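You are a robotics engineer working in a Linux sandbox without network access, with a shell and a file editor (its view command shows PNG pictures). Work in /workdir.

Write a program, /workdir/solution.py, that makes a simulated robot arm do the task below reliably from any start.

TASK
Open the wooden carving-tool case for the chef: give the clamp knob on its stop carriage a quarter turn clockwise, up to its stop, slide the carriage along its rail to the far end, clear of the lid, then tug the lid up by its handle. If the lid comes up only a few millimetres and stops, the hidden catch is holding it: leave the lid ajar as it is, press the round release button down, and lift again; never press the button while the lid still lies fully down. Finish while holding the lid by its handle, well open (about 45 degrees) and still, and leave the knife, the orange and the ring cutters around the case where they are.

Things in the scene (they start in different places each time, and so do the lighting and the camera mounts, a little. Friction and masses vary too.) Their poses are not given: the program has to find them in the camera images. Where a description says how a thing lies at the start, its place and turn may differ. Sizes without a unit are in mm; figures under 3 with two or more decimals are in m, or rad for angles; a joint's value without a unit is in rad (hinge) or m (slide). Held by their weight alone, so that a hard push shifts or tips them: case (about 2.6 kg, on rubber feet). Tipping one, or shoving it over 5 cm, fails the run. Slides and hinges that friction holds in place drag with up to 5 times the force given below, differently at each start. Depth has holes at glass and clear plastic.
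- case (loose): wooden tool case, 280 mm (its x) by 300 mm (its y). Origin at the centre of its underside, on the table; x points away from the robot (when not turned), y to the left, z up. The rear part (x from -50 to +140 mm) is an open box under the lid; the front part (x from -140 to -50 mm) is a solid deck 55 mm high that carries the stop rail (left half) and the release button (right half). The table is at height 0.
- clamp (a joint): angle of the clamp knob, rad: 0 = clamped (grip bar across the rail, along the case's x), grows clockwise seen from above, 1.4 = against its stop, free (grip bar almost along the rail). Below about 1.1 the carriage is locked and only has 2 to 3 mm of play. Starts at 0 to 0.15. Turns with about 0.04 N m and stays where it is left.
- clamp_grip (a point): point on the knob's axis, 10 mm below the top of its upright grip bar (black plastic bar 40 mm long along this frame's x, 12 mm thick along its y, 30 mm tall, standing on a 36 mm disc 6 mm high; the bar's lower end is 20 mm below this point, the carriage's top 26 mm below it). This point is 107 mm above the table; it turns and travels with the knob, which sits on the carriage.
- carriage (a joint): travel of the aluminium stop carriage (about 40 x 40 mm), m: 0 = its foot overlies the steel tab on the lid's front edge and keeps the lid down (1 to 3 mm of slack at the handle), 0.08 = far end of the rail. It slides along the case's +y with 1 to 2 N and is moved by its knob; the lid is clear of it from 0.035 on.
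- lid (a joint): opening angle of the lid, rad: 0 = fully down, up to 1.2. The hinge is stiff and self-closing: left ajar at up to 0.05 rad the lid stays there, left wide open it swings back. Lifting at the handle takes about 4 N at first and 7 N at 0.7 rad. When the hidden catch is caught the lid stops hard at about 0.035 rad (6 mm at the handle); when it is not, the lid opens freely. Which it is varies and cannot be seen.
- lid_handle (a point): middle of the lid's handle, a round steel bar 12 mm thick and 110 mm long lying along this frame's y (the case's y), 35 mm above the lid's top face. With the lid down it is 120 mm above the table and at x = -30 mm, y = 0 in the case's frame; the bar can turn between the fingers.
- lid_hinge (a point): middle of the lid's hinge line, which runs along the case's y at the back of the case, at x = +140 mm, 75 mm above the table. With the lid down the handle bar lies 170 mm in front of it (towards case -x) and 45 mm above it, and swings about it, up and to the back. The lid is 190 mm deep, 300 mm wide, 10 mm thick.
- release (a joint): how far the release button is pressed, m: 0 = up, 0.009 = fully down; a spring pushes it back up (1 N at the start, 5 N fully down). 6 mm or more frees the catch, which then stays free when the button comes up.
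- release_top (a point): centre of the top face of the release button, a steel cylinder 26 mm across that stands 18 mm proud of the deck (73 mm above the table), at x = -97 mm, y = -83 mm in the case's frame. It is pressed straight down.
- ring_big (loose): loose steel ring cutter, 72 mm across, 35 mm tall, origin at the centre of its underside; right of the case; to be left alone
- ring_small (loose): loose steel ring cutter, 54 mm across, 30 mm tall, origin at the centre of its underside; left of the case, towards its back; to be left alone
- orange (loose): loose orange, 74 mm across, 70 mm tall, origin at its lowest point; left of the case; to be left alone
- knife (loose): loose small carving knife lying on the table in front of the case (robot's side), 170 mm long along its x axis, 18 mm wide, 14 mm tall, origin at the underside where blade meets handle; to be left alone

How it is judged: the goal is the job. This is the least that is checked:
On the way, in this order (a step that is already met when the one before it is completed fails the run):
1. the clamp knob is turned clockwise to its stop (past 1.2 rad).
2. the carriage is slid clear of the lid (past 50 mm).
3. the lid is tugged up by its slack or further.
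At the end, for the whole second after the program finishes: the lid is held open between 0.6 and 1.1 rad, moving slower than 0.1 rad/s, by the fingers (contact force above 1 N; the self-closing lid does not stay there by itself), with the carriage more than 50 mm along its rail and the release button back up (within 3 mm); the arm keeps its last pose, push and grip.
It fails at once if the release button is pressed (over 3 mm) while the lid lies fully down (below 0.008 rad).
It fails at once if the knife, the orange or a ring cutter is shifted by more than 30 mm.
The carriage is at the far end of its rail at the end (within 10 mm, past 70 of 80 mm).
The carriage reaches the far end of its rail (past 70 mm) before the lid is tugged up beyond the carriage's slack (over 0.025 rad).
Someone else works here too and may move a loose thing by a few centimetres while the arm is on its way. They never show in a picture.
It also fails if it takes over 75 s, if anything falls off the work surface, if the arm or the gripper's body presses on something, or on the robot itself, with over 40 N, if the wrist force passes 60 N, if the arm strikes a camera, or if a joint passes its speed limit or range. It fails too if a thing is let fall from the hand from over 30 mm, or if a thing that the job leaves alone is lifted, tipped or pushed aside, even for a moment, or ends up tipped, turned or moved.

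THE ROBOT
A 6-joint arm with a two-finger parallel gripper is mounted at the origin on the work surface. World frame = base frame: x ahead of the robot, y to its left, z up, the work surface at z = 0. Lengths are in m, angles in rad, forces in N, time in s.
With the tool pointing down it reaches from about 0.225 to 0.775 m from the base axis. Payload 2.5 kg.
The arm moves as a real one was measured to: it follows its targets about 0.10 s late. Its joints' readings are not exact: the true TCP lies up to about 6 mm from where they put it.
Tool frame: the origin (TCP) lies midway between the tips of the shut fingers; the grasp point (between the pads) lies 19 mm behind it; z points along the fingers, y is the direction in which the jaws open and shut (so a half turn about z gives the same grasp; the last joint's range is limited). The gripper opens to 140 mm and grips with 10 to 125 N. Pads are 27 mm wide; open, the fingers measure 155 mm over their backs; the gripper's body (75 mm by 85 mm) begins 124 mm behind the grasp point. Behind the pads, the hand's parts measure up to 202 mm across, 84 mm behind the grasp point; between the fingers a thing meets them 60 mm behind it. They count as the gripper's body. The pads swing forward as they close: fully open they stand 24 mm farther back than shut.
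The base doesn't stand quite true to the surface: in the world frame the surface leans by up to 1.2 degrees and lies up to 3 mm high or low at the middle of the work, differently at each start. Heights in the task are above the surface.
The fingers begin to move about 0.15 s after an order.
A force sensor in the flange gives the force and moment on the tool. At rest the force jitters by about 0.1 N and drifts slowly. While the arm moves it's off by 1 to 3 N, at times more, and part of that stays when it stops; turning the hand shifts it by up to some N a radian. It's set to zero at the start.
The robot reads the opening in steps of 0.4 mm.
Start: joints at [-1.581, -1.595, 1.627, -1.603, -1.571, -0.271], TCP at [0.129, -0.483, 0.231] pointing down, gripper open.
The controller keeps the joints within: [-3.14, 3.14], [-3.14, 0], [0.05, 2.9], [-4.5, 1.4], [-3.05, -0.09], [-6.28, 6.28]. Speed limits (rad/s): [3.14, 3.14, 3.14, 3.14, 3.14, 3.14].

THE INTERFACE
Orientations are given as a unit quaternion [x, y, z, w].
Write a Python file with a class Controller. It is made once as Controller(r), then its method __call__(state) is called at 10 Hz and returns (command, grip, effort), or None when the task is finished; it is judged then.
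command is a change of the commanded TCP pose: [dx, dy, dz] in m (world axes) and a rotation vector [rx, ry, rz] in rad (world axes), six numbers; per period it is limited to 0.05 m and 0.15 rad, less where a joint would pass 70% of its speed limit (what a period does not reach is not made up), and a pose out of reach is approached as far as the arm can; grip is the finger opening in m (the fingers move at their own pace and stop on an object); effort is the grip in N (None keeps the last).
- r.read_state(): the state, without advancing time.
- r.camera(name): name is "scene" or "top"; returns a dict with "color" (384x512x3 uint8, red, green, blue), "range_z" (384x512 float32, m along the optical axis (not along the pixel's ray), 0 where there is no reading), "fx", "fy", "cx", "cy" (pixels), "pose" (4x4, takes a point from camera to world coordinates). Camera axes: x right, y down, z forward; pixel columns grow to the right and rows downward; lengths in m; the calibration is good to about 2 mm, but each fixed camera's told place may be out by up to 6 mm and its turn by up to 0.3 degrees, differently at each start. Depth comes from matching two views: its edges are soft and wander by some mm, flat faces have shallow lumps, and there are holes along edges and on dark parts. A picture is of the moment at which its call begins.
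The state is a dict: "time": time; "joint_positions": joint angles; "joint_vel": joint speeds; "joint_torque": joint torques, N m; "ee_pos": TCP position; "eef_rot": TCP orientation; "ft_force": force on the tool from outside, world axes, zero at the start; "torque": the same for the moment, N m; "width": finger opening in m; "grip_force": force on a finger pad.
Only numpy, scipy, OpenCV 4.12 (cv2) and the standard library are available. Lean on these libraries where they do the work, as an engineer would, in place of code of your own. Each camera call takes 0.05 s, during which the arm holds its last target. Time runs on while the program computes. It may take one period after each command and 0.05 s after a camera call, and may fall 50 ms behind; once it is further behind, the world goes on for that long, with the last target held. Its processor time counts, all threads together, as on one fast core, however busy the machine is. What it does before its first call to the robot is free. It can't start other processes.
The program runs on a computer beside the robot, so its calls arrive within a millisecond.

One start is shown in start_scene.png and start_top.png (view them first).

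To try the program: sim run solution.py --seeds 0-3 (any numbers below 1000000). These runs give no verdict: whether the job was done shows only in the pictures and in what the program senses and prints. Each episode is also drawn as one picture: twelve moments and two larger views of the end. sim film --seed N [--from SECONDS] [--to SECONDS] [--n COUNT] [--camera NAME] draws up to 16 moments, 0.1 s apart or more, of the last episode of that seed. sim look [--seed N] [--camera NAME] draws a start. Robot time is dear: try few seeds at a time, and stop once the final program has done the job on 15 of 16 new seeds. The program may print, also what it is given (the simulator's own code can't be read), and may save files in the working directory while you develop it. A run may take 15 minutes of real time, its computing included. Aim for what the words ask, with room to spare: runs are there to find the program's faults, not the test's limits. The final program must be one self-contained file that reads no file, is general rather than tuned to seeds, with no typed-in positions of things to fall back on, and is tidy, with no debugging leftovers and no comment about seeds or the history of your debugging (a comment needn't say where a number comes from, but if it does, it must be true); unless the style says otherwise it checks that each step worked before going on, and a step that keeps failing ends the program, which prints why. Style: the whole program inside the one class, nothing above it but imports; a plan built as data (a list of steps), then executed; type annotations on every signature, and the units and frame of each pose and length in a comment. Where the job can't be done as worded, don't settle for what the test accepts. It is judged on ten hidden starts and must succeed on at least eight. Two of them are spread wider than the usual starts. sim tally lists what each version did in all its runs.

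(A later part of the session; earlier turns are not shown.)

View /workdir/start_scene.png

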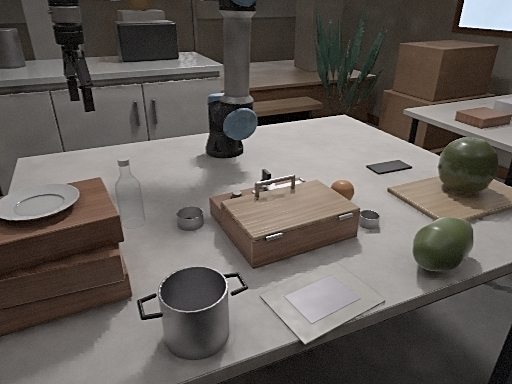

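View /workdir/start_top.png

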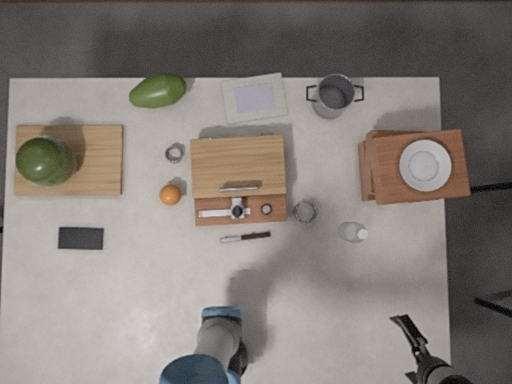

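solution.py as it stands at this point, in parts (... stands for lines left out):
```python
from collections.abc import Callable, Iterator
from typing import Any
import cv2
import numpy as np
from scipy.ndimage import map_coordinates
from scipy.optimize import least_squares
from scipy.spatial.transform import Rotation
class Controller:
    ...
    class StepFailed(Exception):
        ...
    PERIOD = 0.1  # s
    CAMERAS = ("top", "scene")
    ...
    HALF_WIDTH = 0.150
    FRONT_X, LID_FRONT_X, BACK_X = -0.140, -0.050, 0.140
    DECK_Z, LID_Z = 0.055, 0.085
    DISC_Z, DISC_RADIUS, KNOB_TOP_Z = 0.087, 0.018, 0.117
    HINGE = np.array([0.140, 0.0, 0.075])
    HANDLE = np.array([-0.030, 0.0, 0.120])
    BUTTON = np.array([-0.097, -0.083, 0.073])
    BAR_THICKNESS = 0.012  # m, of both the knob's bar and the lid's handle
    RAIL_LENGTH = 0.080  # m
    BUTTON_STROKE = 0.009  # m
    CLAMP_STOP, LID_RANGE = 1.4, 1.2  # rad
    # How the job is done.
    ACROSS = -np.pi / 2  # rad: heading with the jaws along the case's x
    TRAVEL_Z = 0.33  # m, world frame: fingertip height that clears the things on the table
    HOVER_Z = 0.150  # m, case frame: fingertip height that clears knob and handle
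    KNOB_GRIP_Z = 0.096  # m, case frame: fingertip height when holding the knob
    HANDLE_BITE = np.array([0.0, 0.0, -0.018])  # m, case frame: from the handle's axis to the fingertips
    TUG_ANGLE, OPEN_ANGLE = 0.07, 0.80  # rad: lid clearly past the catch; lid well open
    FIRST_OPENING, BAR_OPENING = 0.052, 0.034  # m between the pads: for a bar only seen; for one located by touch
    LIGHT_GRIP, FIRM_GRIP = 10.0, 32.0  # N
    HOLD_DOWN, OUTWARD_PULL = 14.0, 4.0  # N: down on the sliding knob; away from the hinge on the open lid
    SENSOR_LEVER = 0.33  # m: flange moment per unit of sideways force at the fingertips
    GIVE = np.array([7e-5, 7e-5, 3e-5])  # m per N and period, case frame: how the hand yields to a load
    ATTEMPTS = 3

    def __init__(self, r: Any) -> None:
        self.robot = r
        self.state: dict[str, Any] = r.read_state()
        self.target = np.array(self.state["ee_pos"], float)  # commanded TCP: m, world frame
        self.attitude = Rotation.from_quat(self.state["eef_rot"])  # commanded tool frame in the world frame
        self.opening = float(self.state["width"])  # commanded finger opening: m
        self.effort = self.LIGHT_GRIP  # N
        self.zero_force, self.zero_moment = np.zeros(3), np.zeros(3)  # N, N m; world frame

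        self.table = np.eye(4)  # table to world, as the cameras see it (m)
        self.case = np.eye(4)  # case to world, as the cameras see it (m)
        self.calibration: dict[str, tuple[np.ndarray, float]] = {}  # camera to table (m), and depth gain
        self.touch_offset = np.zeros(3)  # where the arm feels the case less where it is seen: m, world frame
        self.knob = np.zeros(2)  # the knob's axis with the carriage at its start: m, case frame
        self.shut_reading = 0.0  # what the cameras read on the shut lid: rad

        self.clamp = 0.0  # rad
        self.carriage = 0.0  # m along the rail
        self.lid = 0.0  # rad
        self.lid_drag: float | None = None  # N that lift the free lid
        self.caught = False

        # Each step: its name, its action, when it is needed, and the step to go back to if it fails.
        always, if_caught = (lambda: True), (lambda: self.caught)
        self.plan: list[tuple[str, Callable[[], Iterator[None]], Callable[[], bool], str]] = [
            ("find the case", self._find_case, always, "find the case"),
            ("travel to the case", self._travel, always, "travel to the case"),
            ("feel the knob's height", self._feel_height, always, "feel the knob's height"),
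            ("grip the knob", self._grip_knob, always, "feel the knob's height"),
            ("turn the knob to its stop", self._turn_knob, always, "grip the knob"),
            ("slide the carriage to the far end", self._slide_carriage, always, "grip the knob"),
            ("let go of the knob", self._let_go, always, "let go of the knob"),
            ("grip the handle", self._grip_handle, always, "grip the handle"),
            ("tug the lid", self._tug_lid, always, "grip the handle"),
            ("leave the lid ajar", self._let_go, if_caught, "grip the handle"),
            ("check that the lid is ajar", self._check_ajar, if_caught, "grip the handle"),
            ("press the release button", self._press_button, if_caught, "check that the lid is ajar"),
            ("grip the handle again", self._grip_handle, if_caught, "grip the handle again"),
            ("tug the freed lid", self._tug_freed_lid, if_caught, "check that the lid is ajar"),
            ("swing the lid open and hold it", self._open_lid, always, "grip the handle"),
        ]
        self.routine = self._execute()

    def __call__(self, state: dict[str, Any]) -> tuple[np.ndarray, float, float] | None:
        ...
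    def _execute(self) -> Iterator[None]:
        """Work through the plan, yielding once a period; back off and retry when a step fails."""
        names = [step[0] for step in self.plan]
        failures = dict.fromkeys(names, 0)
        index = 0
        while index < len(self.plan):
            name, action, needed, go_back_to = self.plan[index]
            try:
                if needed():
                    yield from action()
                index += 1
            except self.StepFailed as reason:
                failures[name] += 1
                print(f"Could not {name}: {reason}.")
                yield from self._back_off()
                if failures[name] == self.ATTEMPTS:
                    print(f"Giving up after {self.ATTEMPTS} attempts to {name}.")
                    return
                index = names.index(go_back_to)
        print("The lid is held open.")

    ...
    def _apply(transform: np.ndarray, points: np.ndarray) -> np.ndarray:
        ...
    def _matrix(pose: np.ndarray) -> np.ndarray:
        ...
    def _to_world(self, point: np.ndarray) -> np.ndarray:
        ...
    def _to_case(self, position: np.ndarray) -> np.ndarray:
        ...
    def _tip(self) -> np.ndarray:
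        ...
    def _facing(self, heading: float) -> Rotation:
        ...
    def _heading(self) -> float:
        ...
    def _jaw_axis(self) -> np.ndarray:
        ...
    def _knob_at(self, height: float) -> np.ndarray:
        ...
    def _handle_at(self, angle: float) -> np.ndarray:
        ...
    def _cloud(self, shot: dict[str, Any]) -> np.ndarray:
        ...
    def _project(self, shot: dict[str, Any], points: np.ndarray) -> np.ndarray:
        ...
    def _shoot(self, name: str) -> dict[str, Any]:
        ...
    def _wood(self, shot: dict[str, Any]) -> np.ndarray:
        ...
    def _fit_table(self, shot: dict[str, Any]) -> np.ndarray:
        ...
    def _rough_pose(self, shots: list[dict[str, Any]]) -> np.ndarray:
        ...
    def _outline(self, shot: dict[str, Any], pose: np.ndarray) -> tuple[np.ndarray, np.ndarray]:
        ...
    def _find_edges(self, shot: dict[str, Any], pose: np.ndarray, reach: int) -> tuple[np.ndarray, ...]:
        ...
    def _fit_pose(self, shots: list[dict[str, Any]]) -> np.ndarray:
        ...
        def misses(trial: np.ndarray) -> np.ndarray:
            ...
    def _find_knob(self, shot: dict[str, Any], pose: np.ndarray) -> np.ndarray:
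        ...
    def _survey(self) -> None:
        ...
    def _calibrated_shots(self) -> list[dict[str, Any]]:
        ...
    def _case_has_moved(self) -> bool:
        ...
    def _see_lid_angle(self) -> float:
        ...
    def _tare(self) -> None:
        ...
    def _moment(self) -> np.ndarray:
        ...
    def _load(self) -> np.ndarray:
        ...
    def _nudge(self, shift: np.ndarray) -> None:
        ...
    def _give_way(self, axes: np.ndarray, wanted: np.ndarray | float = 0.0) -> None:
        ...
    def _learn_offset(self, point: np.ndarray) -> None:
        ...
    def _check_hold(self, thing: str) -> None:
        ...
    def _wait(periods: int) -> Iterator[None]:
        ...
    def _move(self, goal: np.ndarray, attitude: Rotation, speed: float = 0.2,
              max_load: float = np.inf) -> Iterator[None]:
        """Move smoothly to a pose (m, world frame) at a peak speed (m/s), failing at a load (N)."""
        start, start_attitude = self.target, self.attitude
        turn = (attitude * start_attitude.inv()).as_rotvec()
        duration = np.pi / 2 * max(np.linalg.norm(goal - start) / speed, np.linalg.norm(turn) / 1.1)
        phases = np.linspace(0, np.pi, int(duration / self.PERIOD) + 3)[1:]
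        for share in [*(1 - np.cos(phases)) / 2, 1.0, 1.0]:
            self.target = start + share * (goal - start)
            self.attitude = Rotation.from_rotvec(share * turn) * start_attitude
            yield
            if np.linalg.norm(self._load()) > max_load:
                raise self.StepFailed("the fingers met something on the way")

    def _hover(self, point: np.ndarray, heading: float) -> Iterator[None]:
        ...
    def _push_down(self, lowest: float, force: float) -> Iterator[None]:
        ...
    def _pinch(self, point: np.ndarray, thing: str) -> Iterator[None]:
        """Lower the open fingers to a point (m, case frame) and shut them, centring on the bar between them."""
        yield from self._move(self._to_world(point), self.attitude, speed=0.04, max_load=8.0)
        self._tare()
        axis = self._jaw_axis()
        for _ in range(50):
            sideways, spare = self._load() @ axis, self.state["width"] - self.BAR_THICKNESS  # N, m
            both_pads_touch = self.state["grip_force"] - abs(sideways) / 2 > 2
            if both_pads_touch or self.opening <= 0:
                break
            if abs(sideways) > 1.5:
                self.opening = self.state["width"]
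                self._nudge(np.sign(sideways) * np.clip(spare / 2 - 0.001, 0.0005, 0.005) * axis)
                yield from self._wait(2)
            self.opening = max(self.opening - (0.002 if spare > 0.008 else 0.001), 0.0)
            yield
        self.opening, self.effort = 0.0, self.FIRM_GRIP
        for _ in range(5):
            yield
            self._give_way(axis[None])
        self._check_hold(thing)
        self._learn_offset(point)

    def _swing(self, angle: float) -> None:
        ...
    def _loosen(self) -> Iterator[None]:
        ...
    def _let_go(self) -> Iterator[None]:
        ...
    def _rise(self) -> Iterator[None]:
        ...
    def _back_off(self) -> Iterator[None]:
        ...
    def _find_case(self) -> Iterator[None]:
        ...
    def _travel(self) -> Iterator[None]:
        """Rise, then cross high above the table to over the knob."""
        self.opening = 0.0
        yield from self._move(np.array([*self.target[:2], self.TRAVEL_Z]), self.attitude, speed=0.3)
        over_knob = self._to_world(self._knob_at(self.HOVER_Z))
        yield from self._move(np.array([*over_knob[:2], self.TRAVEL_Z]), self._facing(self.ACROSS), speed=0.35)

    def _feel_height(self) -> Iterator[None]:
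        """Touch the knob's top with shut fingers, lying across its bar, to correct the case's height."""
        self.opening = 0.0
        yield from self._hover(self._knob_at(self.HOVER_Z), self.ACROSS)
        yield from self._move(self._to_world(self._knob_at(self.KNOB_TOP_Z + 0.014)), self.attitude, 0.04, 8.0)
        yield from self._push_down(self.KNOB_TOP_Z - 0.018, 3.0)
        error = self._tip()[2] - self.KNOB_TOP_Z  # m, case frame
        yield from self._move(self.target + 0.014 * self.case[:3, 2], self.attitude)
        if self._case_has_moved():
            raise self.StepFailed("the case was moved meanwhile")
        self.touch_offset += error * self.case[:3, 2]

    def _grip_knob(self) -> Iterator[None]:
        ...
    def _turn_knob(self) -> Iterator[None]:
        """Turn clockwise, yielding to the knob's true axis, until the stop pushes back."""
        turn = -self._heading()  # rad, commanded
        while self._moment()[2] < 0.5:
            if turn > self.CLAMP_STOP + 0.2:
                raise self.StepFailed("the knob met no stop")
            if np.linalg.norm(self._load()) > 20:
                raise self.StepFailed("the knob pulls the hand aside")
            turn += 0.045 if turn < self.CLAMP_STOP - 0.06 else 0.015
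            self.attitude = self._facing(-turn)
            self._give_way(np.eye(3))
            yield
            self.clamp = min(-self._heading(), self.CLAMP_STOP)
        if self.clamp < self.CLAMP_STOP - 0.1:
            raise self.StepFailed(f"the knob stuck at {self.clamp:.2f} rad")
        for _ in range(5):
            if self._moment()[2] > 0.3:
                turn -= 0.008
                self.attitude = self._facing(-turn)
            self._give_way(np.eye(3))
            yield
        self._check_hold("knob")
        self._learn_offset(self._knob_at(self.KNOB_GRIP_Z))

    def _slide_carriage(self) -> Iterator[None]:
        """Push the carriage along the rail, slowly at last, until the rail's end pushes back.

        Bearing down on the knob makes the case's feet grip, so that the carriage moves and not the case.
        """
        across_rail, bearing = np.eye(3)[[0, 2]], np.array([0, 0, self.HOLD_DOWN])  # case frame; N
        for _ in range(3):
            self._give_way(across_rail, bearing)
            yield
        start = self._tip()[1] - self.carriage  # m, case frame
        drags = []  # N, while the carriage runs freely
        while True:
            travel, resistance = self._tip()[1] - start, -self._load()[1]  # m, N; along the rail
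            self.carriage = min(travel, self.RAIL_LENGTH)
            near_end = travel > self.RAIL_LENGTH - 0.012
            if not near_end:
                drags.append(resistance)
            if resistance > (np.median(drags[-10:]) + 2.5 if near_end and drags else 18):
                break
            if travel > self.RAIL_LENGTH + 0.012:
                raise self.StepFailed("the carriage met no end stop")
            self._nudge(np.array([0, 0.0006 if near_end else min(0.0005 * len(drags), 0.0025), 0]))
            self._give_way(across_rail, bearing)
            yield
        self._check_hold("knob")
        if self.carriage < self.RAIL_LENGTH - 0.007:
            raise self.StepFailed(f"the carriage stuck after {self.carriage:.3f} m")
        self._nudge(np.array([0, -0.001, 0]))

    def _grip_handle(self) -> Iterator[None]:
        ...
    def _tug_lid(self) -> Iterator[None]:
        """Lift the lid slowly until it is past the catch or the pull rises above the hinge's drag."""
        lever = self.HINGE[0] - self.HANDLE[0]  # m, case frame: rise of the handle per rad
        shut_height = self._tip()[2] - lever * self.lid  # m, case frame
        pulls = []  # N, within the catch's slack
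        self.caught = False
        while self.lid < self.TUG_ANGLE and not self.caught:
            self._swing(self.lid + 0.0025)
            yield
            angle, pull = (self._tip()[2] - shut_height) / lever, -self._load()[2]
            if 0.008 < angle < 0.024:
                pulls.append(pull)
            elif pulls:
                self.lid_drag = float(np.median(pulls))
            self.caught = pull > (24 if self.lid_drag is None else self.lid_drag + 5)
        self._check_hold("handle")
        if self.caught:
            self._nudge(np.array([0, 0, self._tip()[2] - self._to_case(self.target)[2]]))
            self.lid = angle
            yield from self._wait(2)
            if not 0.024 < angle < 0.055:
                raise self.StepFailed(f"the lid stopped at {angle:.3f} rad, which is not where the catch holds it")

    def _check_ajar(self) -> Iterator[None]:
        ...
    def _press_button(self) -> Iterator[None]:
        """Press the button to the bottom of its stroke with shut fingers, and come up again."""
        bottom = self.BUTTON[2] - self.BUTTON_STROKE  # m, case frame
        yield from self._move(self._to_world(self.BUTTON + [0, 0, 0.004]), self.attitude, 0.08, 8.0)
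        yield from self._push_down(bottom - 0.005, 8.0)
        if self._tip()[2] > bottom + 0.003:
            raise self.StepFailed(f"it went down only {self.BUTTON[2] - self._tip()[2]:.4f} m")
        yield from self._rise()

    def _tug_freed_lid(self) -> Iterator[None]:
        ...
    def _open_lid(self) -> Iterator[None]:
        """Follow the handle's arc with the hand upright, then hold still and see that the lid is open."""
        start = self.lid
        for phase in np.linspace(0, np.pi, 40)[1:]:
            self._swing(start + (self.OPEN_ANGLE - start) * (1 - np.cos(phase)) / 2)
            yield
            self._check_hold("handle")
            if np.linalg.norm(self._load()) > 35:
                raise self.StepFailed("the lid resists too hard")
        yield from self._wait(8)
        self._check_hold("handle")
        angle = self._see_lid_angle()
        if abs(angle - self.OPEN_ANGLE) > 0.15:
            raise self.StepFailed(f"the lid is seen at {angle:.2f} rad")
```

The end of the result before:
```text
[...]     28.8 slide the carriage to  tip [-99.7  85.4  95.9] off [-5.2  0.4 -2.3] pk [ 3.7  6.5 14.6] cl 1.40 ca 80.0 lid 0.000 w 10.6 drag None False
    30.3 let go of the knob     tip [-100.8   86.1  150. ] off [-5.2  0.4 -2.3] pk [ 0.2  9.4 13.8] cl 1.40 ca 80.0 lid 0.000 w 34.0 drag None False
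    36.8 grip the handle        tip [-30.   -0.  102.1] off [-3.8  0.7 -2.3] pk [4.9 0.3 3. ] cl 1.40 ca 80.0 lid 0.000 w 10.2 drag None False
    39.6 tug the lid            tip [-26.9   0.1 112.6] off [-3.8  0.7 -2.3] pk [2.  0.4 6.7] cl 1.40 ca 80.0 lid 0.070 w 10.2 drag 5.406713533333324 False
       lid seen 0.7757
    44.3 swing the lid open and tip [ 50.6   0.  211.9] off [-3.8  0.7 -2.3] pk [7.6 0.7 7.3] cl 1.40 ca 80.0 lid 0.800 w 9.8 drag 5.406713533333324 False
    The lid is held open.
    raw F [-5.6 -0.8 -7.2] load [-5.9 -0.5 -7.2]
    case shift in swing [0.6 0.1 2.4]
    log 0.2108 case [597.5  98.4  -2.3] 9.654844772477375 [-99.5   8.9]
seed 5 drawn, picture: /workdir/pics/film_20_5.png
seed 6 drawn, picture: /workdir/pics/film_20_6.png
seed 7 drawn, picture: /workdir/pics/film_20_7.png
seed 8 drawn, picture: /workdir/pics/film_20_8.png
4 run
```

```bash
cd /workdir; python3 - <<'E'
s=open('solution.py').read()
for a,b in [('''self._grip_knob, always, "feel the knob's height")''','''self._grip_knob, always, "grip the knob")'''),
 ('0.052, 0.034','0.052, 0.030'),('speed=0.04, max_load=8.0','speed=0.05, max_load=8.0'),('np.linalg.norm(turn) / 1.1','np.linalg.norm(turn) / 1.3')]:
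    assert s.count(a)==1,a
    s=s.replace(a,b)
open('solution.py','w').write(s)
E
cat solution.py dev_tail.py > devA.py; cat >> devA.py <<'E'
_D=Controller
class Controller(_D):
    def _survey(self):
        super()._survey();self.touch_offset+=[.010,-.011,.005]
E
cat solution.py dev_tail.py > devB.py; cat >> devB.py <<'E'
_D=Controller
class Controller(_D):
    n=0
    def _case_has_moved(self):
        self.n+=1
        m=super()._case_has_moved()
        if self.n in(1,4): self.case[:3,3]+=[-.02,.03,0];print('  INJECT stale pose',self.state['time'])
        return m
E
sim run devA.py --seeds 9; sim run devB.py --seeds 6
```

```text
seed 9: ran (43.56 s, 0.06 s of it while the program computed)
  peaks (forces smoothed over 0.04 s; joint_speed as a share of its limit): {'wrist_N': 15.31, 'joint_speed': 0.39}
  printed:
       lid seen -0.0018
    0.4 find the case          tip [-411.  -391.2  220. ] off [ 10. -11.   5.] pk [0. 0. 0.] cl 0.00 ca 0.0 lid 0.000 w 139.9 drag None False
    3.9 travel to the case     tip [-103.1    8.4  324.5] off [ 10. -11.   5.] pk [0.1 0.2 1.9] cl 0.00 ca 0.0 lid 0.000 w 0.0 drag None False
    11.5 feel the knob's height tip [-101.1    9.4  130.5] off [  9.9 -11.   -3.9] pk [2.  1.  8.7] cl 0.00 ca 0.0 lid 0.000 w 0.0 drag None False
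    18.9 grip the knob          tip [-101.1    9.4   96.1] off [10.5 -1.3 -3.9] pk [1.1 3.2 3.4] cl 0.00 ca 0.0 lid 0.000 w 10.6 drag None False
    22.9 turn the knob to its s tip [-100.4    4.8   96.2] off [ 0.1 -2.5 -3.8] pk [7.2 4.8 2.5] cl 1.40 ca 0.0 lid 0.000 w 10.6 drag None False
    27.1 slide the carriage to  tip [-101.    80.6   95.6] off [ 0.1 -2.5 -3.8] pk [ 3.6  3.3 14.3] cl 1.40 ca 75.9 lid 0.000 w 10.6 drag None False
    28.6 let go of the knob     tip [-102.    81.1  150. ] off [ 0.1 -2.5 -3.8] pk [ 0.2  6.4 13.8] cl 1.40 ca 75.9 lid 0.000 w 29.9 drag None False
    34.6 grip the handle        tip [-30.    0.  102.1] off [-1.5 -2.4 -3.8] pk [6.5 0.5 4.1] cl 1.40 ca 75.9 lid 0.000 w 10.2 drag None False
    37.4 tug the lid            tip [-26.9   0.1 112.7] off [-1.5 -2.4 -3.8] pk [2.  0.4 6.6] cl 1.40 ca 75.9 lid 0.070 w 10.2 drag 5.284233015834903 False
       lid seen 0.7747
    42.1 swing the lid open and tip [ 50.6   0.  212. ] off [-1.5 -2.4 -3.8] pk [7.3 0.7 7.7] cl 1.40 ca 75.9 lid 0.800 w 9.8 drag 5.284233015834903 False
    The lid is held open.
    raw F [-4.7 -1.1 -7.7] load [-5.5 -0.7 -7.7]
    case shift in swing [ 0.3 -0.5 -0.8]
    log 0.4304 case [ 551.6 -108.9   -0.6] -3.6820379799321117 [-101.2    9.4]
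seed 9 drawn, picture: /workdir/pics/film_21_9.png
1 run
seed 6: ran (53.95 s, 0.05 s of it while the program computed)
  peaks (forces smoothed over 0.04 s; joint_speed as a share of its limit): {'wrist_N': 18.33, 'joint_speed': 0.37}
  printed:
       lid seen 0.0032
    0.3 find the case          tip [-420.7 -521.   229.1] off [0. 0. 0.] pk [0. 0. 0.] cl 0.00 ca 0.0 lid 0.000 w 139.9 drag None False
    4.3 travel to the case     tip [-103.2   10.   330.4] off [0. 0. 0.] pk [0.2 0.2 1.9] cl 0.00 ca 0.0 lid 0.000 w 0.0 drag None False
      INJECT stale pose 6.15
    Could not feel the knob's height: the fingertips found nothing to press on.
       case moved 15.65 [ 19.7 -30.    0. ] True
      INJECT stale pose 20.65
    20.6 feel the knob's height tip [-81.  -20.3 130.6] off [ 0.  -0.   0.8] pk [ 3.6  0.7 11.6] cl 0.00 ca 0.0 lid 0.000 w 0.0 drag None False
       case moved 22.95 [ 19.8 -30.1   0. ] True
    28.8 grip the knob          tip [-101.2    9.7   96.1] off [0.  1.6 0.8] pk [1.5 3.5 2.3] cl 0.00 ca 0.0 lid 0.000 w 10.6 drag None False
    32.6 turn the knob to its s tip [-101.5   10.9   96.2] off [1.5 1.9 0.8] pk [1.2 1.  1.9] cl 1.40 ca 0.0 lid 0.000 w 10.6 drag None False
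    37.6 slide the carriage to  tip [-101.9   91.2   95.8] off [1.5 1.9 0.8] pk [ 3.8  8.1 14.7] cl 1.40 ca 80.0 lid 0.000 w 10.6 drag None False
    39.1 let go of the knob     tip [-102.9   92.   150. ] off [1.5 1.9 0.8] pk [ 0.7 11.1 14.3] cl 1.40 ca 80.0 lid 0.000 w 29.9 drag None False
    45.0 grip the handle        tip [-30.    0.  102.1] off [0.4 1.9 0.8] pk [6.3 0.4 4.2] cl 1.40 ca 80.0 lid 0.000 w 10.2 drag None False
    47.8 tug the lid            tip [-26.9   0.1 112.6] off [0.4 1.9 0.8] pk [2.  0.2 7.1] cl 1.40 ca 80.0 lid 0.070 w 10.2 drag 5.108118392520927 False
       lid seen 0.7741
    52.5 swing the lid open and tip [ 50.8  -0.2 211.8] off [0.4 1.9 0.8] pk [7.6 2.2 7.5] cl 1.40 ca 80.0 lid 0.800 w 9.8 drag 5.108118392520927 False
    The lid is held open.
    raw F [-5.8 -2.5 -7.1] load [-6.1 -2.2 -7.1]
    case shift in swing [ 0.1 -0.2 -2. ]
    log 0.2856 case [548.7  37.3  -1.6] -0.0926228670447139 [-101.3    9.7]
seed 6 drawn, picture: /workdir/pics/film_22_6.png
1 run
```

```bash
cd /workdir; python3 - <<'E'
s=open('solution.py').read()
for a,b in [('''        turn = -self._heading()  # rad, commanded
''','''        turn = -self._heading()  # rad, commanded
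        start, start_heading = self._tip(), self._heading()  # m, rad; case frame
'''),
('''        self._learn_offset(self._knob_at(self.KNOB_GRIP_Z))
''','''        self._learn_from_turn(self._tip() - start, start_heading)

    def _learn_from_turn(self, shift: np.ndarray, start_heading: float) -> None:
        """Split the hand's shift over the turn (m, case frame) into an off-centre grip and carriage travel."""
        bar_before, bar_after = (np.array([np.cos(h), np.sin(h), 0.0]) for h in (start_heading, self._heading()))
        sweep = bar_after - bar_before
        if abs(sweep[0]) > 0.3:
            off_centre = shift[0] / sweep[0]  # m along the bar, from the knob's axis to the TCP
            self.touch_offset -= self.case[:3, :3] @ (off_centre * bar_before)
            self.carriage += shift[1] - off_centre * sweep[1]
'''),
('''        self._nudge(np.array([0, -0.001, 0]))
''','''        print(f"The carriage met the end of its rail after {travel:.4f} m.")
        self._nudge(np.array([0, -0.001, 0]))
'''),
('''        print("The lid is held open.")
''',''),
('''which is not where the catch holds it")
''','''which is not where the catch holds it")
            print(f"The catch holds the lid at {angle:.3f} rad.")
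'''),
('''            raise self.StepFailed(f"the lid is seen at {angle:.2f} rad")
''','''            raise self.StepFailed(f"the lid is seen at {angle:.2f} rad")
        print(f"The lid is held open at {angle:.2f} rad.")
'''),
("self.TRAVEL_Z]), self._facing(self.ACROSS), speed=0.35)","self.TRAVEL_Z]), self._facing(self.ACROSS), speed=0.35)"),
("self.KNOB_TOP_Z + 0.014)), self.attitude, 0.04, 8.0)","self.KNOB_TOP_Z + 0.014)), self.attitude,\n                              speed=0.04, max_load=8.0)"),
("self.attitude, 0.08, 8.0)","self.attitude, speed=0.08, max_load=8.0)"),
("self._push_down(self.KNOB_TOP_Z - 0.018, 3.0)","self._push_down(self.KNOB_TOP_Z - 0.018, force=3.0)"),
("self._push_down(bottom - 0.005, 8.0)","self._push_down(bottom - 0.005, force=8.0)"),
('''        always, if_caught = (lambda: True), (lambda: self.caught)
        self.plan: list[tuple[str, Callable[[], Iterator[None]], Callable[[], bool], str]] = [''',
'''        always, if_caught = False, True
        self.plan: list[tuple[str, Callable[[], Iterator[None]], bool, str]] = ['''),
("name, action, needed, go_back_to","name, action, only_if_caught, go_back_to"),
("if needed():","if self.caught or not only_if_caught:"),
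]:
    assert s.count(a)==1,a
    s=s.replace(a,b)
open('solution.py','w').write(s)
E
cat solution.py dev_tail.py > devA.py; cat >> devA.py <<'E'
_D=Controller
class Controller(_D):
    def _survey(self):
        super()._survey();self.touch_offset+=[.012,.010,-.004]
E
sim run devA.py --seeds 9; cat solution.py; awk 'length>120' solution.py
```

```text
seed 9: ran (42.66 s, 0.06 s of it while the program computed)
  peaks (forces smoothed over 0.04 s; joint_speed as a share of its limit): {'wrist_N': 14.86, 'joint_speed': 0.39}
  printed:
       lid seen -0.0018
    0.4 find the case          tip [-411.7 -412.3  228.9] off [12. 10. -4.] pk [0. 0. 0.] cl 0.00 ca 0.0 lid 0.000 w 139.9 drag None False
    4.0 travel to the case     tip [-103.2    8.3  333.5] off [12. 10. -4.] pk [0.1 0.2 1.9] cl 0.00 ca 0.0 lid 0.000 w 0.0 drag None False
    10.3 feel the knob's height tip [-101.1    9.4  130.3] off [12.  10.  -4.3] pk [ 2.6  1.1 11.5] cl 0.00 ca 0.0 lid 0.000 w 0.0 drag None False
    18.0 grip the knob          tip [-101.1    9.4   96.1] off [11.3 -0.5 -4.2] pk [0.8 2.5 2.9] cl 0.00 ca 0.0 lid 0.000 w 11.0 drag None False
    22.0 turn the knob to its s tip [-98.9   1.5  96.2] off [-0.9  0.3 -4.1] pk [7.5 6.2 2.2] cl 1.40 ca 4.1 lid 0.000 w 10.6 drag None False
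    The carriage met the end of its rail after 0.0799 m.
    26.8 slide the carriage to  tip [-99.6  77.1  95.7] off [-0.9  0.3 -4.1] pk [ 3.5  2.6 14.3] cl 1.40 ca 79.9 lid 0.000 w 10.6 drag None False
    28.3 let go of the knob     tip [-100.5   77.5  150. ] off [-0.9  0.3 -4.1] pk [ 0.2  5.8 13.5] cl 1.40 ca 79.9 lid 0.000 w 29.9 drag None False
    33.7 grip the handle        tip [-30.   -0.  102.1] off [-1.4  0.4 -4.1] pk [3.1 0.2 1.8] cl 1.40 ca 79.9 lid 0.000 w 10.2 drag None False
    36.5 tug the lid            tip [-26.9   0.1 112.7] off [-1.4  0.4 -4.1] pk [2.1 0.5 7.1] cl 1.40 ca 79.9 lid 0.070 w 10.2 drag 5.734465484729286 False
       lid seen 0.7687
    The lid is held open at 0.77 rad.
    41.2 swing the lid open and tip [ 50.7   0.  211.9] off [-1.4  0.4 -4.1] pk [7.6 0.6 7.4] cl 1.40 ca 79.9 lid 0.800 w 9.8 drag 5.734465484729286 False
    raw F [-5.5 -1.1 -7.1] load [-6.1 -0.6 -7.1]
    case shift in swing [ 0.2 -0.2 -0.6]
    log 0.4304 case [ 551.7 -108.9   -0.6] -3.694335551650049 [-101.2    9.4]
seed 9 drawn, picture: /workdir/pics/film_23_9.png
1 run
from collections.abc import Callable, Iterator
from typing import Any

import cv2
import numpy as np
from scipy.ndimage import map_coordinates
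from scipy.optimize import least_squares
from scipy.spatial.transform import Rotation


class Controller:
    """Unclamps and slides the stop carriage, frees the catch if need be, and holds the lid open.

    Units are m, rad, N, N m and s throughout. Frames:
      world - the robot's base frame, as the joint readings give it;
      table - z = 0 on the work surface, z along its normal, x and y nearly those of the world;
      case  - origin under the case's centre, x towards the hinge, y along the rail, z up.
    A heading is the turn of the downward-pointing tool about the case's z, anticlockwise:
    at 0 the jaws shut along the case's y, at -pi/2 along its x.
    """

    class StepFailed(Exception):
        """A step did not have the effect it should have."""

    PERIOD = 0.1  # s
    CAMERAS = ("top", "scene")

    # Dimensions of the case: m, case frame.
    HALF_WIDTH = 0.150
    FRONT_X, LID_FRONT_X, BACK_X = -0.140, -0.050, 0.140
    DECK_Z, LID_Z = 0.055, 0.085
    DISC_Z, DISC_RADIUS, KNOB_TOP_Z = 0.087, 0.018, 0.117
    HINGE = np.array([0.140, 0.0, 0.075])
    HANDLE = np.array([-0.030, 0.0, 0.120])
    BUTTON = np.array([-0.097, -0.083, 0.073])
    BAR_THICKNESS = 0.012  # m, of both the knob's bar and the lid's handle
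    RAIL_LENGTH = 0.080  # m
    BUTTON_STROKE = 0.009  # m
    CLAMP_STOP, LID_RANGE = 1.4, 1.2  # rad

    # How the job is done.
    ACROSS = -np.pi / 2  # rad: heading with the jaws along the case's x
    TRAVEL_Z = 0.33  # m, world frame: fingertip height that clears the things on the table
    HOVER_Z = 0.150  # m, case frame: fingertip height that clears knob and handle
    KNOB_GRIP_Z = 0.096  # m, case frame: fingertip height when holding the knob
    HANDLE_BITE = np.array([0.0, 0.0, -0.018])  # m, case frame: from the handle's axis to the fingertips
    TUG_ANGLE, OPEN_ANGLE = 0.07, 0.80  # rad: lid clearly past the catch; lid well open
    FIRST_OPENING, BAR_OPENING = 0.052, 0.030  # m between the pads: for a bar only seen; for one located by touch
    LIGHT_GRIP, FIRM_GRIP = 10.0, 32.0  # N
    HOLD_DOWN, OUTWARD_PULL = 14.0, 4.0  # N: down on the sliding knob; away from the hinge on the open lid
    SENSOR_LEVER = 0.33  # m: flange moment per unit of sideways force at the fingertips
    GIVE = np.array([7e-5, 7e-5, 3e-5])  # m per N and period, case frame: how the hand yields to a load
    ATTEMPTS = 3

    def __init__(self, r: Any) -> None:
        self.robot = r
        self.state: dict[str, Any] = r.read_state()
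        self.target = np.array(self.state["ee_pos"], float)  # commanded TCP: m, world frame
        self.attitude = Rotation.from_quat(self.state["eef_rot"])  # commanded tool frame in the world frame
        self.opening = float(self.state["width"])  # commanded finger opening: m
        self.effort = self.LIGHT_GRIP  # N
        self.zero_force, self.zero_moment = np.zeros(3), np.zeros(3)  # N, N m; world frame

        self.table = np.eye(4)  # table to world, as the cameras see it (m)
        self.case = np.eye(4)  # case to world, as the cameras see it (m)
        self.calibration: dict[str, tuple[np.ndarray, float]] = {}  # camera to table (m), and depth gain
        self.touch_offset = np.zeros(3)  # where the arm feels the case less where it is seen: m, world frame
        self.knob = np.zeros(2)  # the knob's axis with the carriage at its start: m, case frame
        self.shut_reading = 0.0  # what the cameras read on the shut lid: rad

        self.clamp = 0.0  # rad
        self.carriage = 0.0  # m along the rail
        self.lid = 0.0  # rad
        self.lid_drag: float | None = None  # N that lift the free lid
        self.caught = False

        # Each step: its name, its action, when it is needed, and the step to go back to if it fails.
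        always, if_caught = False, True
        self.plan: list[tuple[str, Callable[[], Iterator[None]], bool, str]] = [
            ("find the case", self._find_case, always, "find the case"),
            ("travel to the case", self._travel, always, "travel to the case"),
            ("feel the knob's height", self._feel_height, always, "feel the knob's height"),
            ("grip the knob", self._grip_knob, always, "grip the knob"),
            ("turn the knob to its stop", self._turn_knob, always, "grip the knob"),
            ("slide the carriage to the far end", self._slide_carriage, always, "grip the knob"),
            ("let go of the knob", self._let_go, always, "let go of the knob"),
            ("grip the handle", self._grip_handle, always, "grip the handle"),
            ("tug the lid", self._tug_lid, always, "grip the handle"),
            ("leave the lid ajar", self._let_go, if_caught, "grip the handle"),
            ("check that the lid is ajar", self._check_ajar, if_caught, "grip the handle"),
            ("press the release button", self._press_button, if_caught, "check that the lid is ajar"),
            ("grip the handle again", self._grip_handle, if_caught, "grip the handle again"),
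            ("tug the freed lid", self._tug_freed_lid, if_caught, "check that the lid is ajar"),
            ("swing the lid open and hold it", self._open_lid, always, "grip the handle"),
        ]
        self.routine = self._execute()

    def __call__(self, state: dict[str, Any]) -> tuple[np.ndarray, float, float] | None:
        """Run the plan for one period; the command is the change of target (m, rad; world frame)."""
        self.state = state
        target, attitude = self.target.copy(), self.attitude
        try:
            next(self.routine)
        except StopIteration:
            return None
        turn = (self.attitude * attitude.inv()).as_rotvec()
        return np.concatenate([self.target - target, turn]), self.opening, self.effort

    def _execute(self) -> Iterator[None]:
        """Work through the plan, yielding once a period; back off and retry when a step fails."""
        names = [step[0] for step in self.plan]
        failures = dict.fromkeys(names, 0)
        index = 0
        while index < len(self.plan):
            name, action, only_if_caught, go_back_to = self.plan[index]
            try:
                if self.caught or not only_if_caught:
                    yield from action()
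                index += 1
            except self.StepFailed as reason:
                failures[name] += 1
                print(f"Could not {name}: {reason}.")
                yield from self._back_off()
                if failures[name] == self.ATTEMPTS:
                    print(f"Giving up after {self.ATTEMPTS} attempts to {name}.")
                    return
                index = names.index(go_back_to)

    # ------------------------------------------------------------------ geometry

    @staticmethod
    def _apply(transform: np.ndarray, points: np.ndarray) -> np.ndarray:
        """Carry points (..., 3; m) through a 4x4 transform."""
        return points @ transform[:3, :3].T + transform[:3, 3]

    @staticmethod
    def _matrix(pose: np.ndarray) -> np.ndarray:
        """The 4x4 case-to-table transform of a pose [x, y, z, yaw] (m, rad; table frame)."""
        transform = np.eye(4)
        transform[:3, :3] = Rotation.from_euler("z", pose[3]).as_matrix()
        transform[:3, 3] = pose[:3]
        return transform

    def _to_world(self, point: np.ndarray) -> np.ndarray:
        """The TCP position (m, world frame) that reaches a point of the case (m, case frame)."""
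        return self._apply(self.case, point) + self.touch_offset

    def _to_case(self, position: np.ndarray) -> np.ndarray:
        """The point of the case (m, case frame) at a TCP position (m, world frame)."""
        return self._apply(np.linalg.inv(self.case), position - self.touch_offset)

    def _tip(self) -> np.ndarray:
        """Where the TCP is now (m, case frame)."""
        return self._to_case(self.state["ee_pos"])

    def _facing(self, heading: float) -> Rotation:
        """The tool's orientation in the world frame at a heading (rad)."""
        return Rotation.from_matrix(self.case[:3, :3]) * Rotation.from_euler("xz", [np.pi, heading])

    def _heading(self) -> float:
        """The tool's present heading (rad)."""
        tool_x = self.case[:3, :3].T @ Rotation.from_quat(self.state["eef_rot"]).apply([1, 0, 0])
        return float(np.arctan2(tool_x[1], tool_x[0]))

    def _jaw_axis(self) -> np.ndarray:
        """The unit vector along which the jaws shut (case frame)."""
        return np.array([-np.sin(self._heading()), np.cos(self._heading()), 0.0])

    def _knob_at(self, height: float) -> np.ndarray:
        """The point of the knob's axis (m, case frame) at a height above the table (m)."""
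        return np.array([self.knob[0], self.knob[1] + self.carriage, height])

    def _handle_at(self, angle: float) -> np.ndarray:
        """The middle of the handle (m, case frame) at a lid angle (rad)."""
        return self.HINGE + Rotation.from_euler("y", angle).apply(self.HANDLE - self.HINGE)

    # ------------------------------------------------------------------ vision

    def _cloud(self, shot: dict[str, Any]) -> np.ndarray:
        """A point per pixel (m, in the frame of the shot's pose); NaN where depth has a hole."""
        depth = np.where(shot["range_z"] > 0, shot["range_z"], np.nan)
        rows, cols = np.indices(depth.shape)
        rays = np.dstack([(cols - shot["cx"]) / shot["fx"], (rows - shot["cy"]) / shot["fy"], np.ones_like(depth)])
        return self._apply(shot["pose"], rays * depth[..., None])

    def _project(self, shot: dict[str, Any], points: np.ndarray) -> np.ndarray:
        """Pixels (column, row) of points given in the frame of the shot's pose (m)."""
        local = self._apply(np.linalg.inv(shot["pose"]), points)
        return local[..., :2] / local[..., 2:] * [shot["fx"], shot["fy"]] + [shot["cx"], shot["cy"]]

    def _shoot(self, name: str) -> dict[str, Any]:
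        """Take a picture and add its "warmth": high on wood, near 0 on grey, in light or shade."""
        shot = dict(self.robot.camera(name))
        colour = shot["color"].astype(np.float32)
        shot["warmth"] = (colour[..., 0] - colour[..., 2]) / (colour.sum(axis=2) + 10)
        return shot

    def _wood(self, shot: dict[str, Any]) -> np.ndarray:
        """The points (m, in the frame of the shot's pose) that are warm in colour and not green."""
        return self._cloud(shot)[(shot["warmth"] > 0.07) & (shot["color"][..., 0] > shot["color"][..., 1])]

    def _fit_table(self, shot: dict[str, Any]) -> np.ndarray:
        """The 4x4 table-to-world transform, from the surface seen within the arm's reach."""
        points = self._cloud(shot)[::3, ::3].reshape(-1, 3)
        reach = np.hypot(points[:, 0], points[:, 1])
        points = points[(abs(points[:, 2]) < 0.035) & (points[:, 0] > 0.15) & (reach < 0.85)]
        if len(points) < 200:
            raise self.StepFailed("the table is not in view")
        design = np.c_[points[:, :2], np.ones(len(points))]
        plane = least_squares(lambda p: design @ p - points[:, 2], np.zeros(3), loss="cauchy", f_scale=0.003).x
        transform = np.eye(4)
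        transform[:3, :3] = Rotation.align_vectors([[-plane[0], -plane[1], 1]], [[0, 0, 1]])[0].as_matrix()
        transform[2, 3] = plane[2]
        return transform

    def _rough_pose(self, shots: list[dict[str, Any]]) -> np.ndarray:
        """Case pose [x, y, z, yaw] (table frame) from the lid-sized patch of wood at lid height."""
        cell, extent = 0.005, 1.0  # m: grid pitch, and half the side of the grid, table frame
        wood = np.vstack([self._wood(shot) for shot in shots])
        wood = wood[(abs(wood[:, :2]) < extent).all(axis=1)]
        cells = ((wood[abs(wood[:, 2] - self.LID_Z) < 0.010, :2] + extent) / cell).astype(int)
        grid = np.zeros((round(2 * extent / cell),) * 2, np.uint8)
        grid[cells[:, 1], cells[:, 0]] = 1
        grid = cv2.morphologyEx(grid, cv2.MORPH_CLOSE, np.ones((3, 3)))
        grid = cv2.morphologyEx(grid, cv2.MORPH_OPEN, np.ones((5, 5)))
        lid_size = np.array([self.BACK_X - self.LID_FRONT_X, 2 * self.HALF_WIDTH])
        patches = []
        for contour in cv2.findContours(grid, cv2.RETR_EXTERNAL, cv2.CHAIN_APPROX_SIMPLE)[0]:
            centre, sides, degrees = cv2.minAreaRect(contour)
            misfit = abs(np.sort(sides) * cell - lid_size).sum()
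            patches.append((misfit, centre, np.radians(degrees + 90 * (sides[0] > sides[1]))))
        if not patches or min(patches)[0] > 0.08:
            raise self.StepFailed("nothing in view looks like the case's lid")
        _, centre, yaw = min(patches)
        yaw = (yaw + np.pi / 2) % np.pi - np.pi / 2  # the hinge is on the side away from the robot
        lid_centre = (np.array(centre) + 0.5) * cell - extent
        origin = lid_centre - (self.BACK_X + self.LID_FRONT_X) / 2 * np.array([np.cos(yaw), np.sin(yaw)])
< truncated lines 260-392 >
...nudge(self, shift: np.ndarray) -> None:
        """Shift the target (m, case frame)."""
        self.target = self.target + self.case[:3, :3] @ shift

    def _give_way(self, axes: np.ndarray, wanted: np.ndarray | float = 0.0) -> None:
        """Yield for one period along orthonormal axes (rows; case frame) to all but the wanted load (N)."""
        onto_axes = axes.T @ axes
        self._nudge(onto_axes @ (self.GIVE * (onto_axes @ (self._load() - wanted))))

    def _learn_offset(self, point: np.ndarray) -> None:
        """Correct the case's place along the jaws' axis, given a point on the held bar (m, case frame)."""
        axis = self._jaw_axis()
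        self.touch_offset += self.case[:3, :3] @ ((self._tip() - point) @ axis * axis)

    def _check_hold(self, thing: str) -> None:
        """Fail unless the fingers are clamped on a bar."""
        if abs(self.state["width"] - self.BAR_THICKNESS) > 0.006 or self.state["grip_force"] < self.LIGHT_GRIP:
            raise self.StepFailed(f"the fingers do not hold the {thing} (opening {self.state['width']:.3f} m)")

    @staticmethod
    def _wait(periods: int) -> Iterator[None]:
        """Hold the target."""
        for _ in range(periods):
            yield

    def _move(self, goal: np.ndarray, attitude: Rotation, speed: float = 0.2,
              max_load: float = np.inf) -> Iterator[None]:
        """Move smoothly to a pose (m, world frame) at a peak speed (m/s), failing at a load (N)."""
        start, start_attitude = self.target, self.attitude
        turn = (attitude * start_attitude.inv()).as_rotvec()
        duration = np.pi / 2 * max(np.linalg.norm(goal - start) / speed, np.linalg.norm(turn) / 1.3)
        phases = np.linspace(0, np.pi, int(duration / self.PERIOD) + 3)[1:]
        for share in [*(1 - np.cos(phases)) / 2, 1.0, 1.0]:
            self.target = start + share * (goal - start)
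            self.attitude = Rotation.from_rotvec(share * turn) * start_attitude
            yield
            if np.linalg.norm(self._load()) > max_load:
                raise self.StepFailed("the fingers met something on the way")

    def _hover(self, point: np.ndarray, heading: float) -> Iterator[None]:
        """Bring the TCP to a point (m, case frame) at a heading (rad), following the case if it is moved."""
        for _ in range(self.ATTEMPTS):
            yield from self._move(self._to_world(point), self._facing(heading))
            if np.linalg.norm(self.state["ee_pos"] - self.target) > 0.005:
                self.target = np.array(self.state["ee_pos"])
                self.attitude = Rotation.from_quat(self.state["eef_rot"])
                raise self.StepFailed("the arm does not reach its target")
            if not self._case_has_moved():
                yield
                self._tare()
                return
        raise self.StepFailed("the case keeps moving")

    def _push_down(self, lowest: float, force: float) -> Iterator[None]:
        """Creep down until the fingertips bear a force (N); fail at the lowest height (m, case frame)."""
        self._tare()
        while self._load()[2] < force:
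            if self._tip()[2] < lowest:
                raise self.StepFailed("the fingertips found nothing to press on")
            self._nudge(np.array([0, 0, -0.0006]))
            yield
        yield from self._wait(2)

    def _pinch(self, point: np.ndarray, thing: str) -> Iterator[None]:
        """Lower the open fingers to a point (m, case frame) and shut them, centring on the bar between them."""
        yield from self._move(self._to_world(point), self.attitude, speed=0.05, max_load=8.0)
        self._tare()
        axis = self._jaw_axis()
        for _ in range(50):
            sideways, spare = self._load() @ axis, self.state["width"] - self.BAR_THICKNESS  # N, m
            both_pads_touch = self.state["grip_force"] - abs(sideways) / 2 > 2
            if both_pads_touch or self.opening <= 0:
                break
            if abs(sideways) > 1.5:
                self.opening = self.state["width"]
                self._nudge(np.sign(sideways) * np.clip(spare / 2 - 0.001, 0.0005, 0.005) * axis)
                yield from self._wait(2)
            self.opening = max(self.opening - (0.002 if spare > 0.008 else 0.001), 0.0)
            yield
        self.opening, self.effort = 0.0, self.FIRM_GRIP
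        for _ in range(5):
            yield
            self._give_way(axis[None])
        self._check_hold(thing)
        self._learn_offset(point)

    def _swing(self, angle: float) -> None:
        """Advance the target along the handle's arc to a lid angle (rad), yielding along the radius.

        A pull away from the hinge, growing with the angle, keeps the case from being dragged backwards.
        """
        outward = self._handle_at(angle) - self.HINGE
        outward /= np.linalg.norm(outward)
        self._nudge(self._handle_at(angle) - self._handle_at(self.lid))
        self._give_way(outward[None], -self.OUTWARD_PULL * angle / self.OPEN_ANGLE * outward)
        self.lid = angle

    def _loosen(self) -> Iterator[None]:
        """Open the fingers enough to clear a bar."""
        self.opening, self.effort = max(self.BAR_OPENING, self.state["width"]), self.LIGHT_GRIP
        yield from self._wait(4)

    def _let_go(self) -> Iterator[None]:
        """Open the fingers a little and draw them straight up to the hover height."""
        yield from self._loosen()
        if self.state["width"] < self.opening - 0.008:
            raise self.StepFailed("the fingers do not open")
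        yield from self._rise()

    def _rise(self) -> Iterator[None]:
        """Go straight up to the hover height, unless above it already."""
        climb = max(self.HOVER_Z - self._tip()[2], 0.0)  # m, case frame
        yield from self._move(self.target + climb * self.case[:3, 2], self.attitude, speed=0.12)

    def _back_off(self) -> Iterator[None]:
        """After a failure: set a raised lid down ajar, open the fingers and get clear."""
        while self.lid > 0.04:
            self._swing(max(self.lid - 0.02, 0.04))
            yield
        yield from self._loosen()
        yield from self._rise()

    # ------------------------------------------------------------------ steps

    def _find_case(self) -> Iterator[None]:
        """Locate the case while the arm is out of the way."""
        self._survey()
        self.shut_reading = self._see_lid_angle()
        yield

    def _travel(self) -> Iterator[None]:
        """Rise, then cross high above the table to over the knob."""
        self.opening = 0.0
        yield from self._move(np.array([*self.target[:2], self.TRAVEL_Z]), self.attitude, speed=0.3)
        over_knob = self._to_world(self._knob_at(self.HOVER_Z))
        yield from self._move(np.array([*over_knob[:2], self.TRAVEL_Z]), self._facing(self.ACROSS), speed=0.35)

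    def _feel_height(self) -> Iterator[None]:
        """Touch the knob's top with shut fingers, lying across its bar, to correct the case's height."""
        self.opening = 0.0
        yield from self._hover(self._knob_at(self.HOVER_Z), self.ACROSS)
        yield from self._move(self._to_world(self._knob_at(self.KNOB_TOP_Z + 0.014)), self.attitude,
                              speed=0.04, max_load=8.0)
        yield from self._push_down(self.KNOB_TOP_Z - 0.018, force=3.0)
        error = self._tip()[2] - self.KNOB_TOP_Z  # m, case frame
        yield from self._move(self.target + 0.014 * self.case[:3, 2], self.attitude)
        if self._case_has_moved():
            raise self.StepFailed("the case was moved meanwhile")
        self.touch_offset += error * self.case[:3, 2]

    def _grip_knob(self) -> Iterator[None]:
        """Take the knob by its bar."""
        self.opening = self.FIRST_OPENING
        yield from self._hover(self._knob_at(self.KNOB_TOP_Z + 0.020), -self.clamp)
        yield from self._pinch(self._knob_at(self.KNOB_GRIP_Z), "knob")

    def _turn_knob(self) -> Iterator[None]:
        """Turn clockwise, yielding to the knob's true axis, until the stop pushes back."""
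        turn = -self._heading()  # rad, commanded
        start, start_heading = self._tip(), self._heading()  # m, rad; case frame
        while self._moment()[2] < 0.5:
            if turn > self.CLAMP_STOP + 0.2:
                raise self.StepFailed("the knob met no stop")
            if np.linalg.norm(self._load()) > 20:
                raise self.StepFailed("the knob pulls the hand aside")
            turn += 0.045 if turn < self.CLAMP_STOP - 0.06 else 0.015
            self.attitude = self._facing(-turn)
            self._give_way(np.eye(3))
            yield
            self.clamp = min(-self._heading(), self.CLAMP_STOP)
        if self.clamp < self.CLAMP_STOP - 0.1:
            raise self.StepFailed(f"the knob stuck at {self.clamp:.2f} rad")
        for _ in range(5):
            if self._moment()[2] > 0.3:
                turn -= 0.008
                self.attitude = self._facing(-turn)
            self._give_way(np.eye(3))
            yield
        self._check_hold("knob")
        self._learn_from_turn(self._tip() - start, start_heading)

    def _learn_from_turn(self, shift: np.ndarray, start_heading: float) -> None:
        """Split the hand's shift over the turn (m, case frame) into an off-centre grip and carriage travel."""
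        bar_before, bar_after = (np.array([np.cos(h), np.sin(h), 0.0]) for h in (start_heading, self._heading()))
        sweep = bar_after - bar_before
        if abs(sweep[0]) > 0.3:
            off_centre = shift[0] / sweep[0]  # m along the bar, from the knob's axis to the TCP
            self.touch_offset -= self.case[:3, :3] @ (off_centre * bar_before)
            self.carriage += shift[1] - off_centre * sweep[1]

    def _slide_carriage(self) -> Iterator[None]:
        """Push the carriage along the rail, slowly at last, until the rail's end pushes back.

        Bearing down on the knob makes the case's feet grip, so that the carriage moves and not the case.
        """
        across_rail, bearing = np.eye(3)[[0, 2]], np.array([0, 0, self.HOLD_DOWN])  # case frame; N
        for _ in range(3):
            self._give_way(across_rail, bearing)
            yield
        start = self._tip()[1] - self.carriage  # m, case frame
        drags = []  # N, while the carriage runs freely
        while True:
            travel, resistance = self._tip()[1] - start, -self._load()[1]  # m, N; along the rail
            self.carriage = min(travel, self.RAIL_LENGTH)
            near_end = travel > self.RAIL_LENGTH - 0.012
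            if not near_end:
                drags.append(resistance)
            if resistance > (np.median(drags[-10:]) + 2.5 if near_end and drags else 18):
                break
            if travel > self.RAIL_LENGTH + 0.012:
                raise self.StepFailed("the carriage met no end stop")
            self._nudge(np.array([0, 0.0006 if near_end else min(0.0005 * len(drags), 0.0025), 0]))
            self._give_way(across_rail, bearing)
            yield
        self._check_hold("knob")
        if self.carriage < self.RAIL_LENGTH - 0.007:
            raise self.StepFailed(f"the carriage stuck after {self.carriage:.3f} m")
        print(f"The carriage met the end of its rail after {travel:.4f} m.")
        self._nudge(np.array([0, -0.001, 0]))

    def _grip_handle(self) -> Iterator[None]:
        """Take the lid's handle at its middle."""
        self.opening = self.BAR_OPENING
        grip = self._handle_at(self.lid) + self.HANDLE_BITE
        yield from self._hover(np.array([grip[0], grip[1], self.HOVER_Z]), self.ACROSS)
        yield from self._pinch(grip, "handle")

    def _tug_lid(self) -> Iterator[None]:
        """Lift the lid slowly until it is past the catch or the pull rises above the hinge's drag."""
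        lever = self.HINGE[0] - self.HANDLE[0]  # m, case frame: rise of the handle per rad
        shut_height = self._tip()[2] - lever * self.lid  # m, case frame
        pulls = []  # N, within the catch's slack
        self.caught = False
        while self.lid < self.TUG_ANGLE and not self.caught:
            self._swing(self.lid + 0.0025)
            yield
            angle, pull = (self._tip()[2] - shut_height) / lever, -self._load()[2]
            if 0.008 < angle < 0.024:
                pulls.append(pull)
            elif pulls:
                self.lid_drag = float(np.median(pulls))
            self.caught = pull > (24 if self.lid_drag is None else self.lid_drag + 5)
        self._check_hold("handle")
        if self.caught:
            self._nudge(np.array([0, 0, self._tip()[2] - self._to_case(self.target)[2]]))
            self.lid = angle
            yield from self._wait(2)
            if not 0.024 < angle < 0.055:
                raise self.StepFailed(f"the lid stopped at {angle:.3f} rad, which is not where the catch holds it")
            print(f"The catch holds the lid at {angle:.3f} rad.")

    def _check_ajar(self) -> Iterator[None]:
        """From over the button, see that the lid has stayed up, as it must before the button is pressed."""
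        self.opening = 0.0
        yield from self._hover(np.array([*self.BUTTON[:2], self.HOVER_Z]), self.ACROSS)
        angle = np.mean([self._see_lid_angle() for _ in range(2)])
        if angle < 0.018:
            self.lid = max(float(angle), 0.0)
            raise self.StepFailed("it has sunk shut")

    def _press_button(self) -> Iterator[None]:
        """Press the button to the bottom of its stroke with shut fingers, and come up again."""
        bottom = self.BUTTON[2] - self.BUTTON_STROKE  # m, case frame
        yield from self._move(self._to_world(self.BUTTON + [0, 0, 0.004]), self.attitude, speed=0.08, max_load=8.0)
        yield from self._push_down(bottom - 0.005, force=8.0)
        if self._tip()[2] > bottom + 0.003:
            raise self.StepFailed(f"it went down only {self.BUTTON[2] - self._tip()[2]:.4f} m")
        yield from self._rise()

    def _tug_freed_lid(self) -> Iterator[None]:
        """Tug once more; now the lid must come free."""
        yield from self._tug_lid()
        if self.caught:
            raise self.StepFailed("the catch still holds")

    def _open_lid(self) -> Iterator[None]:
        """Follow the handle's arc with the hand upright, then hold still and see that the lid is open."""
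        start = self.lid
        for phase in np.linspace(0, np.pi, 40)[1:]:
            self._swing(start + (self.OPEN_ANGLE - start) * (1 - np.cos(phase)) / 2)
            yield
            self._check_hold("handle")
            if np.linalg.norm(self._load()) > 35:
                raise self.StepFailed("the lid resists too hard")
        yield from self._wait(8)
        self._check_hold("handle")
        angle = self._see_lid_angle()
        if abs(angle - self.OPEN_ANGLE) > 0.15:
            raise self.StepFailed(f"the lid is seen at {angle:.2f} rad")
        print(f"The lid is held open at {angle:.2f} rad.")
```

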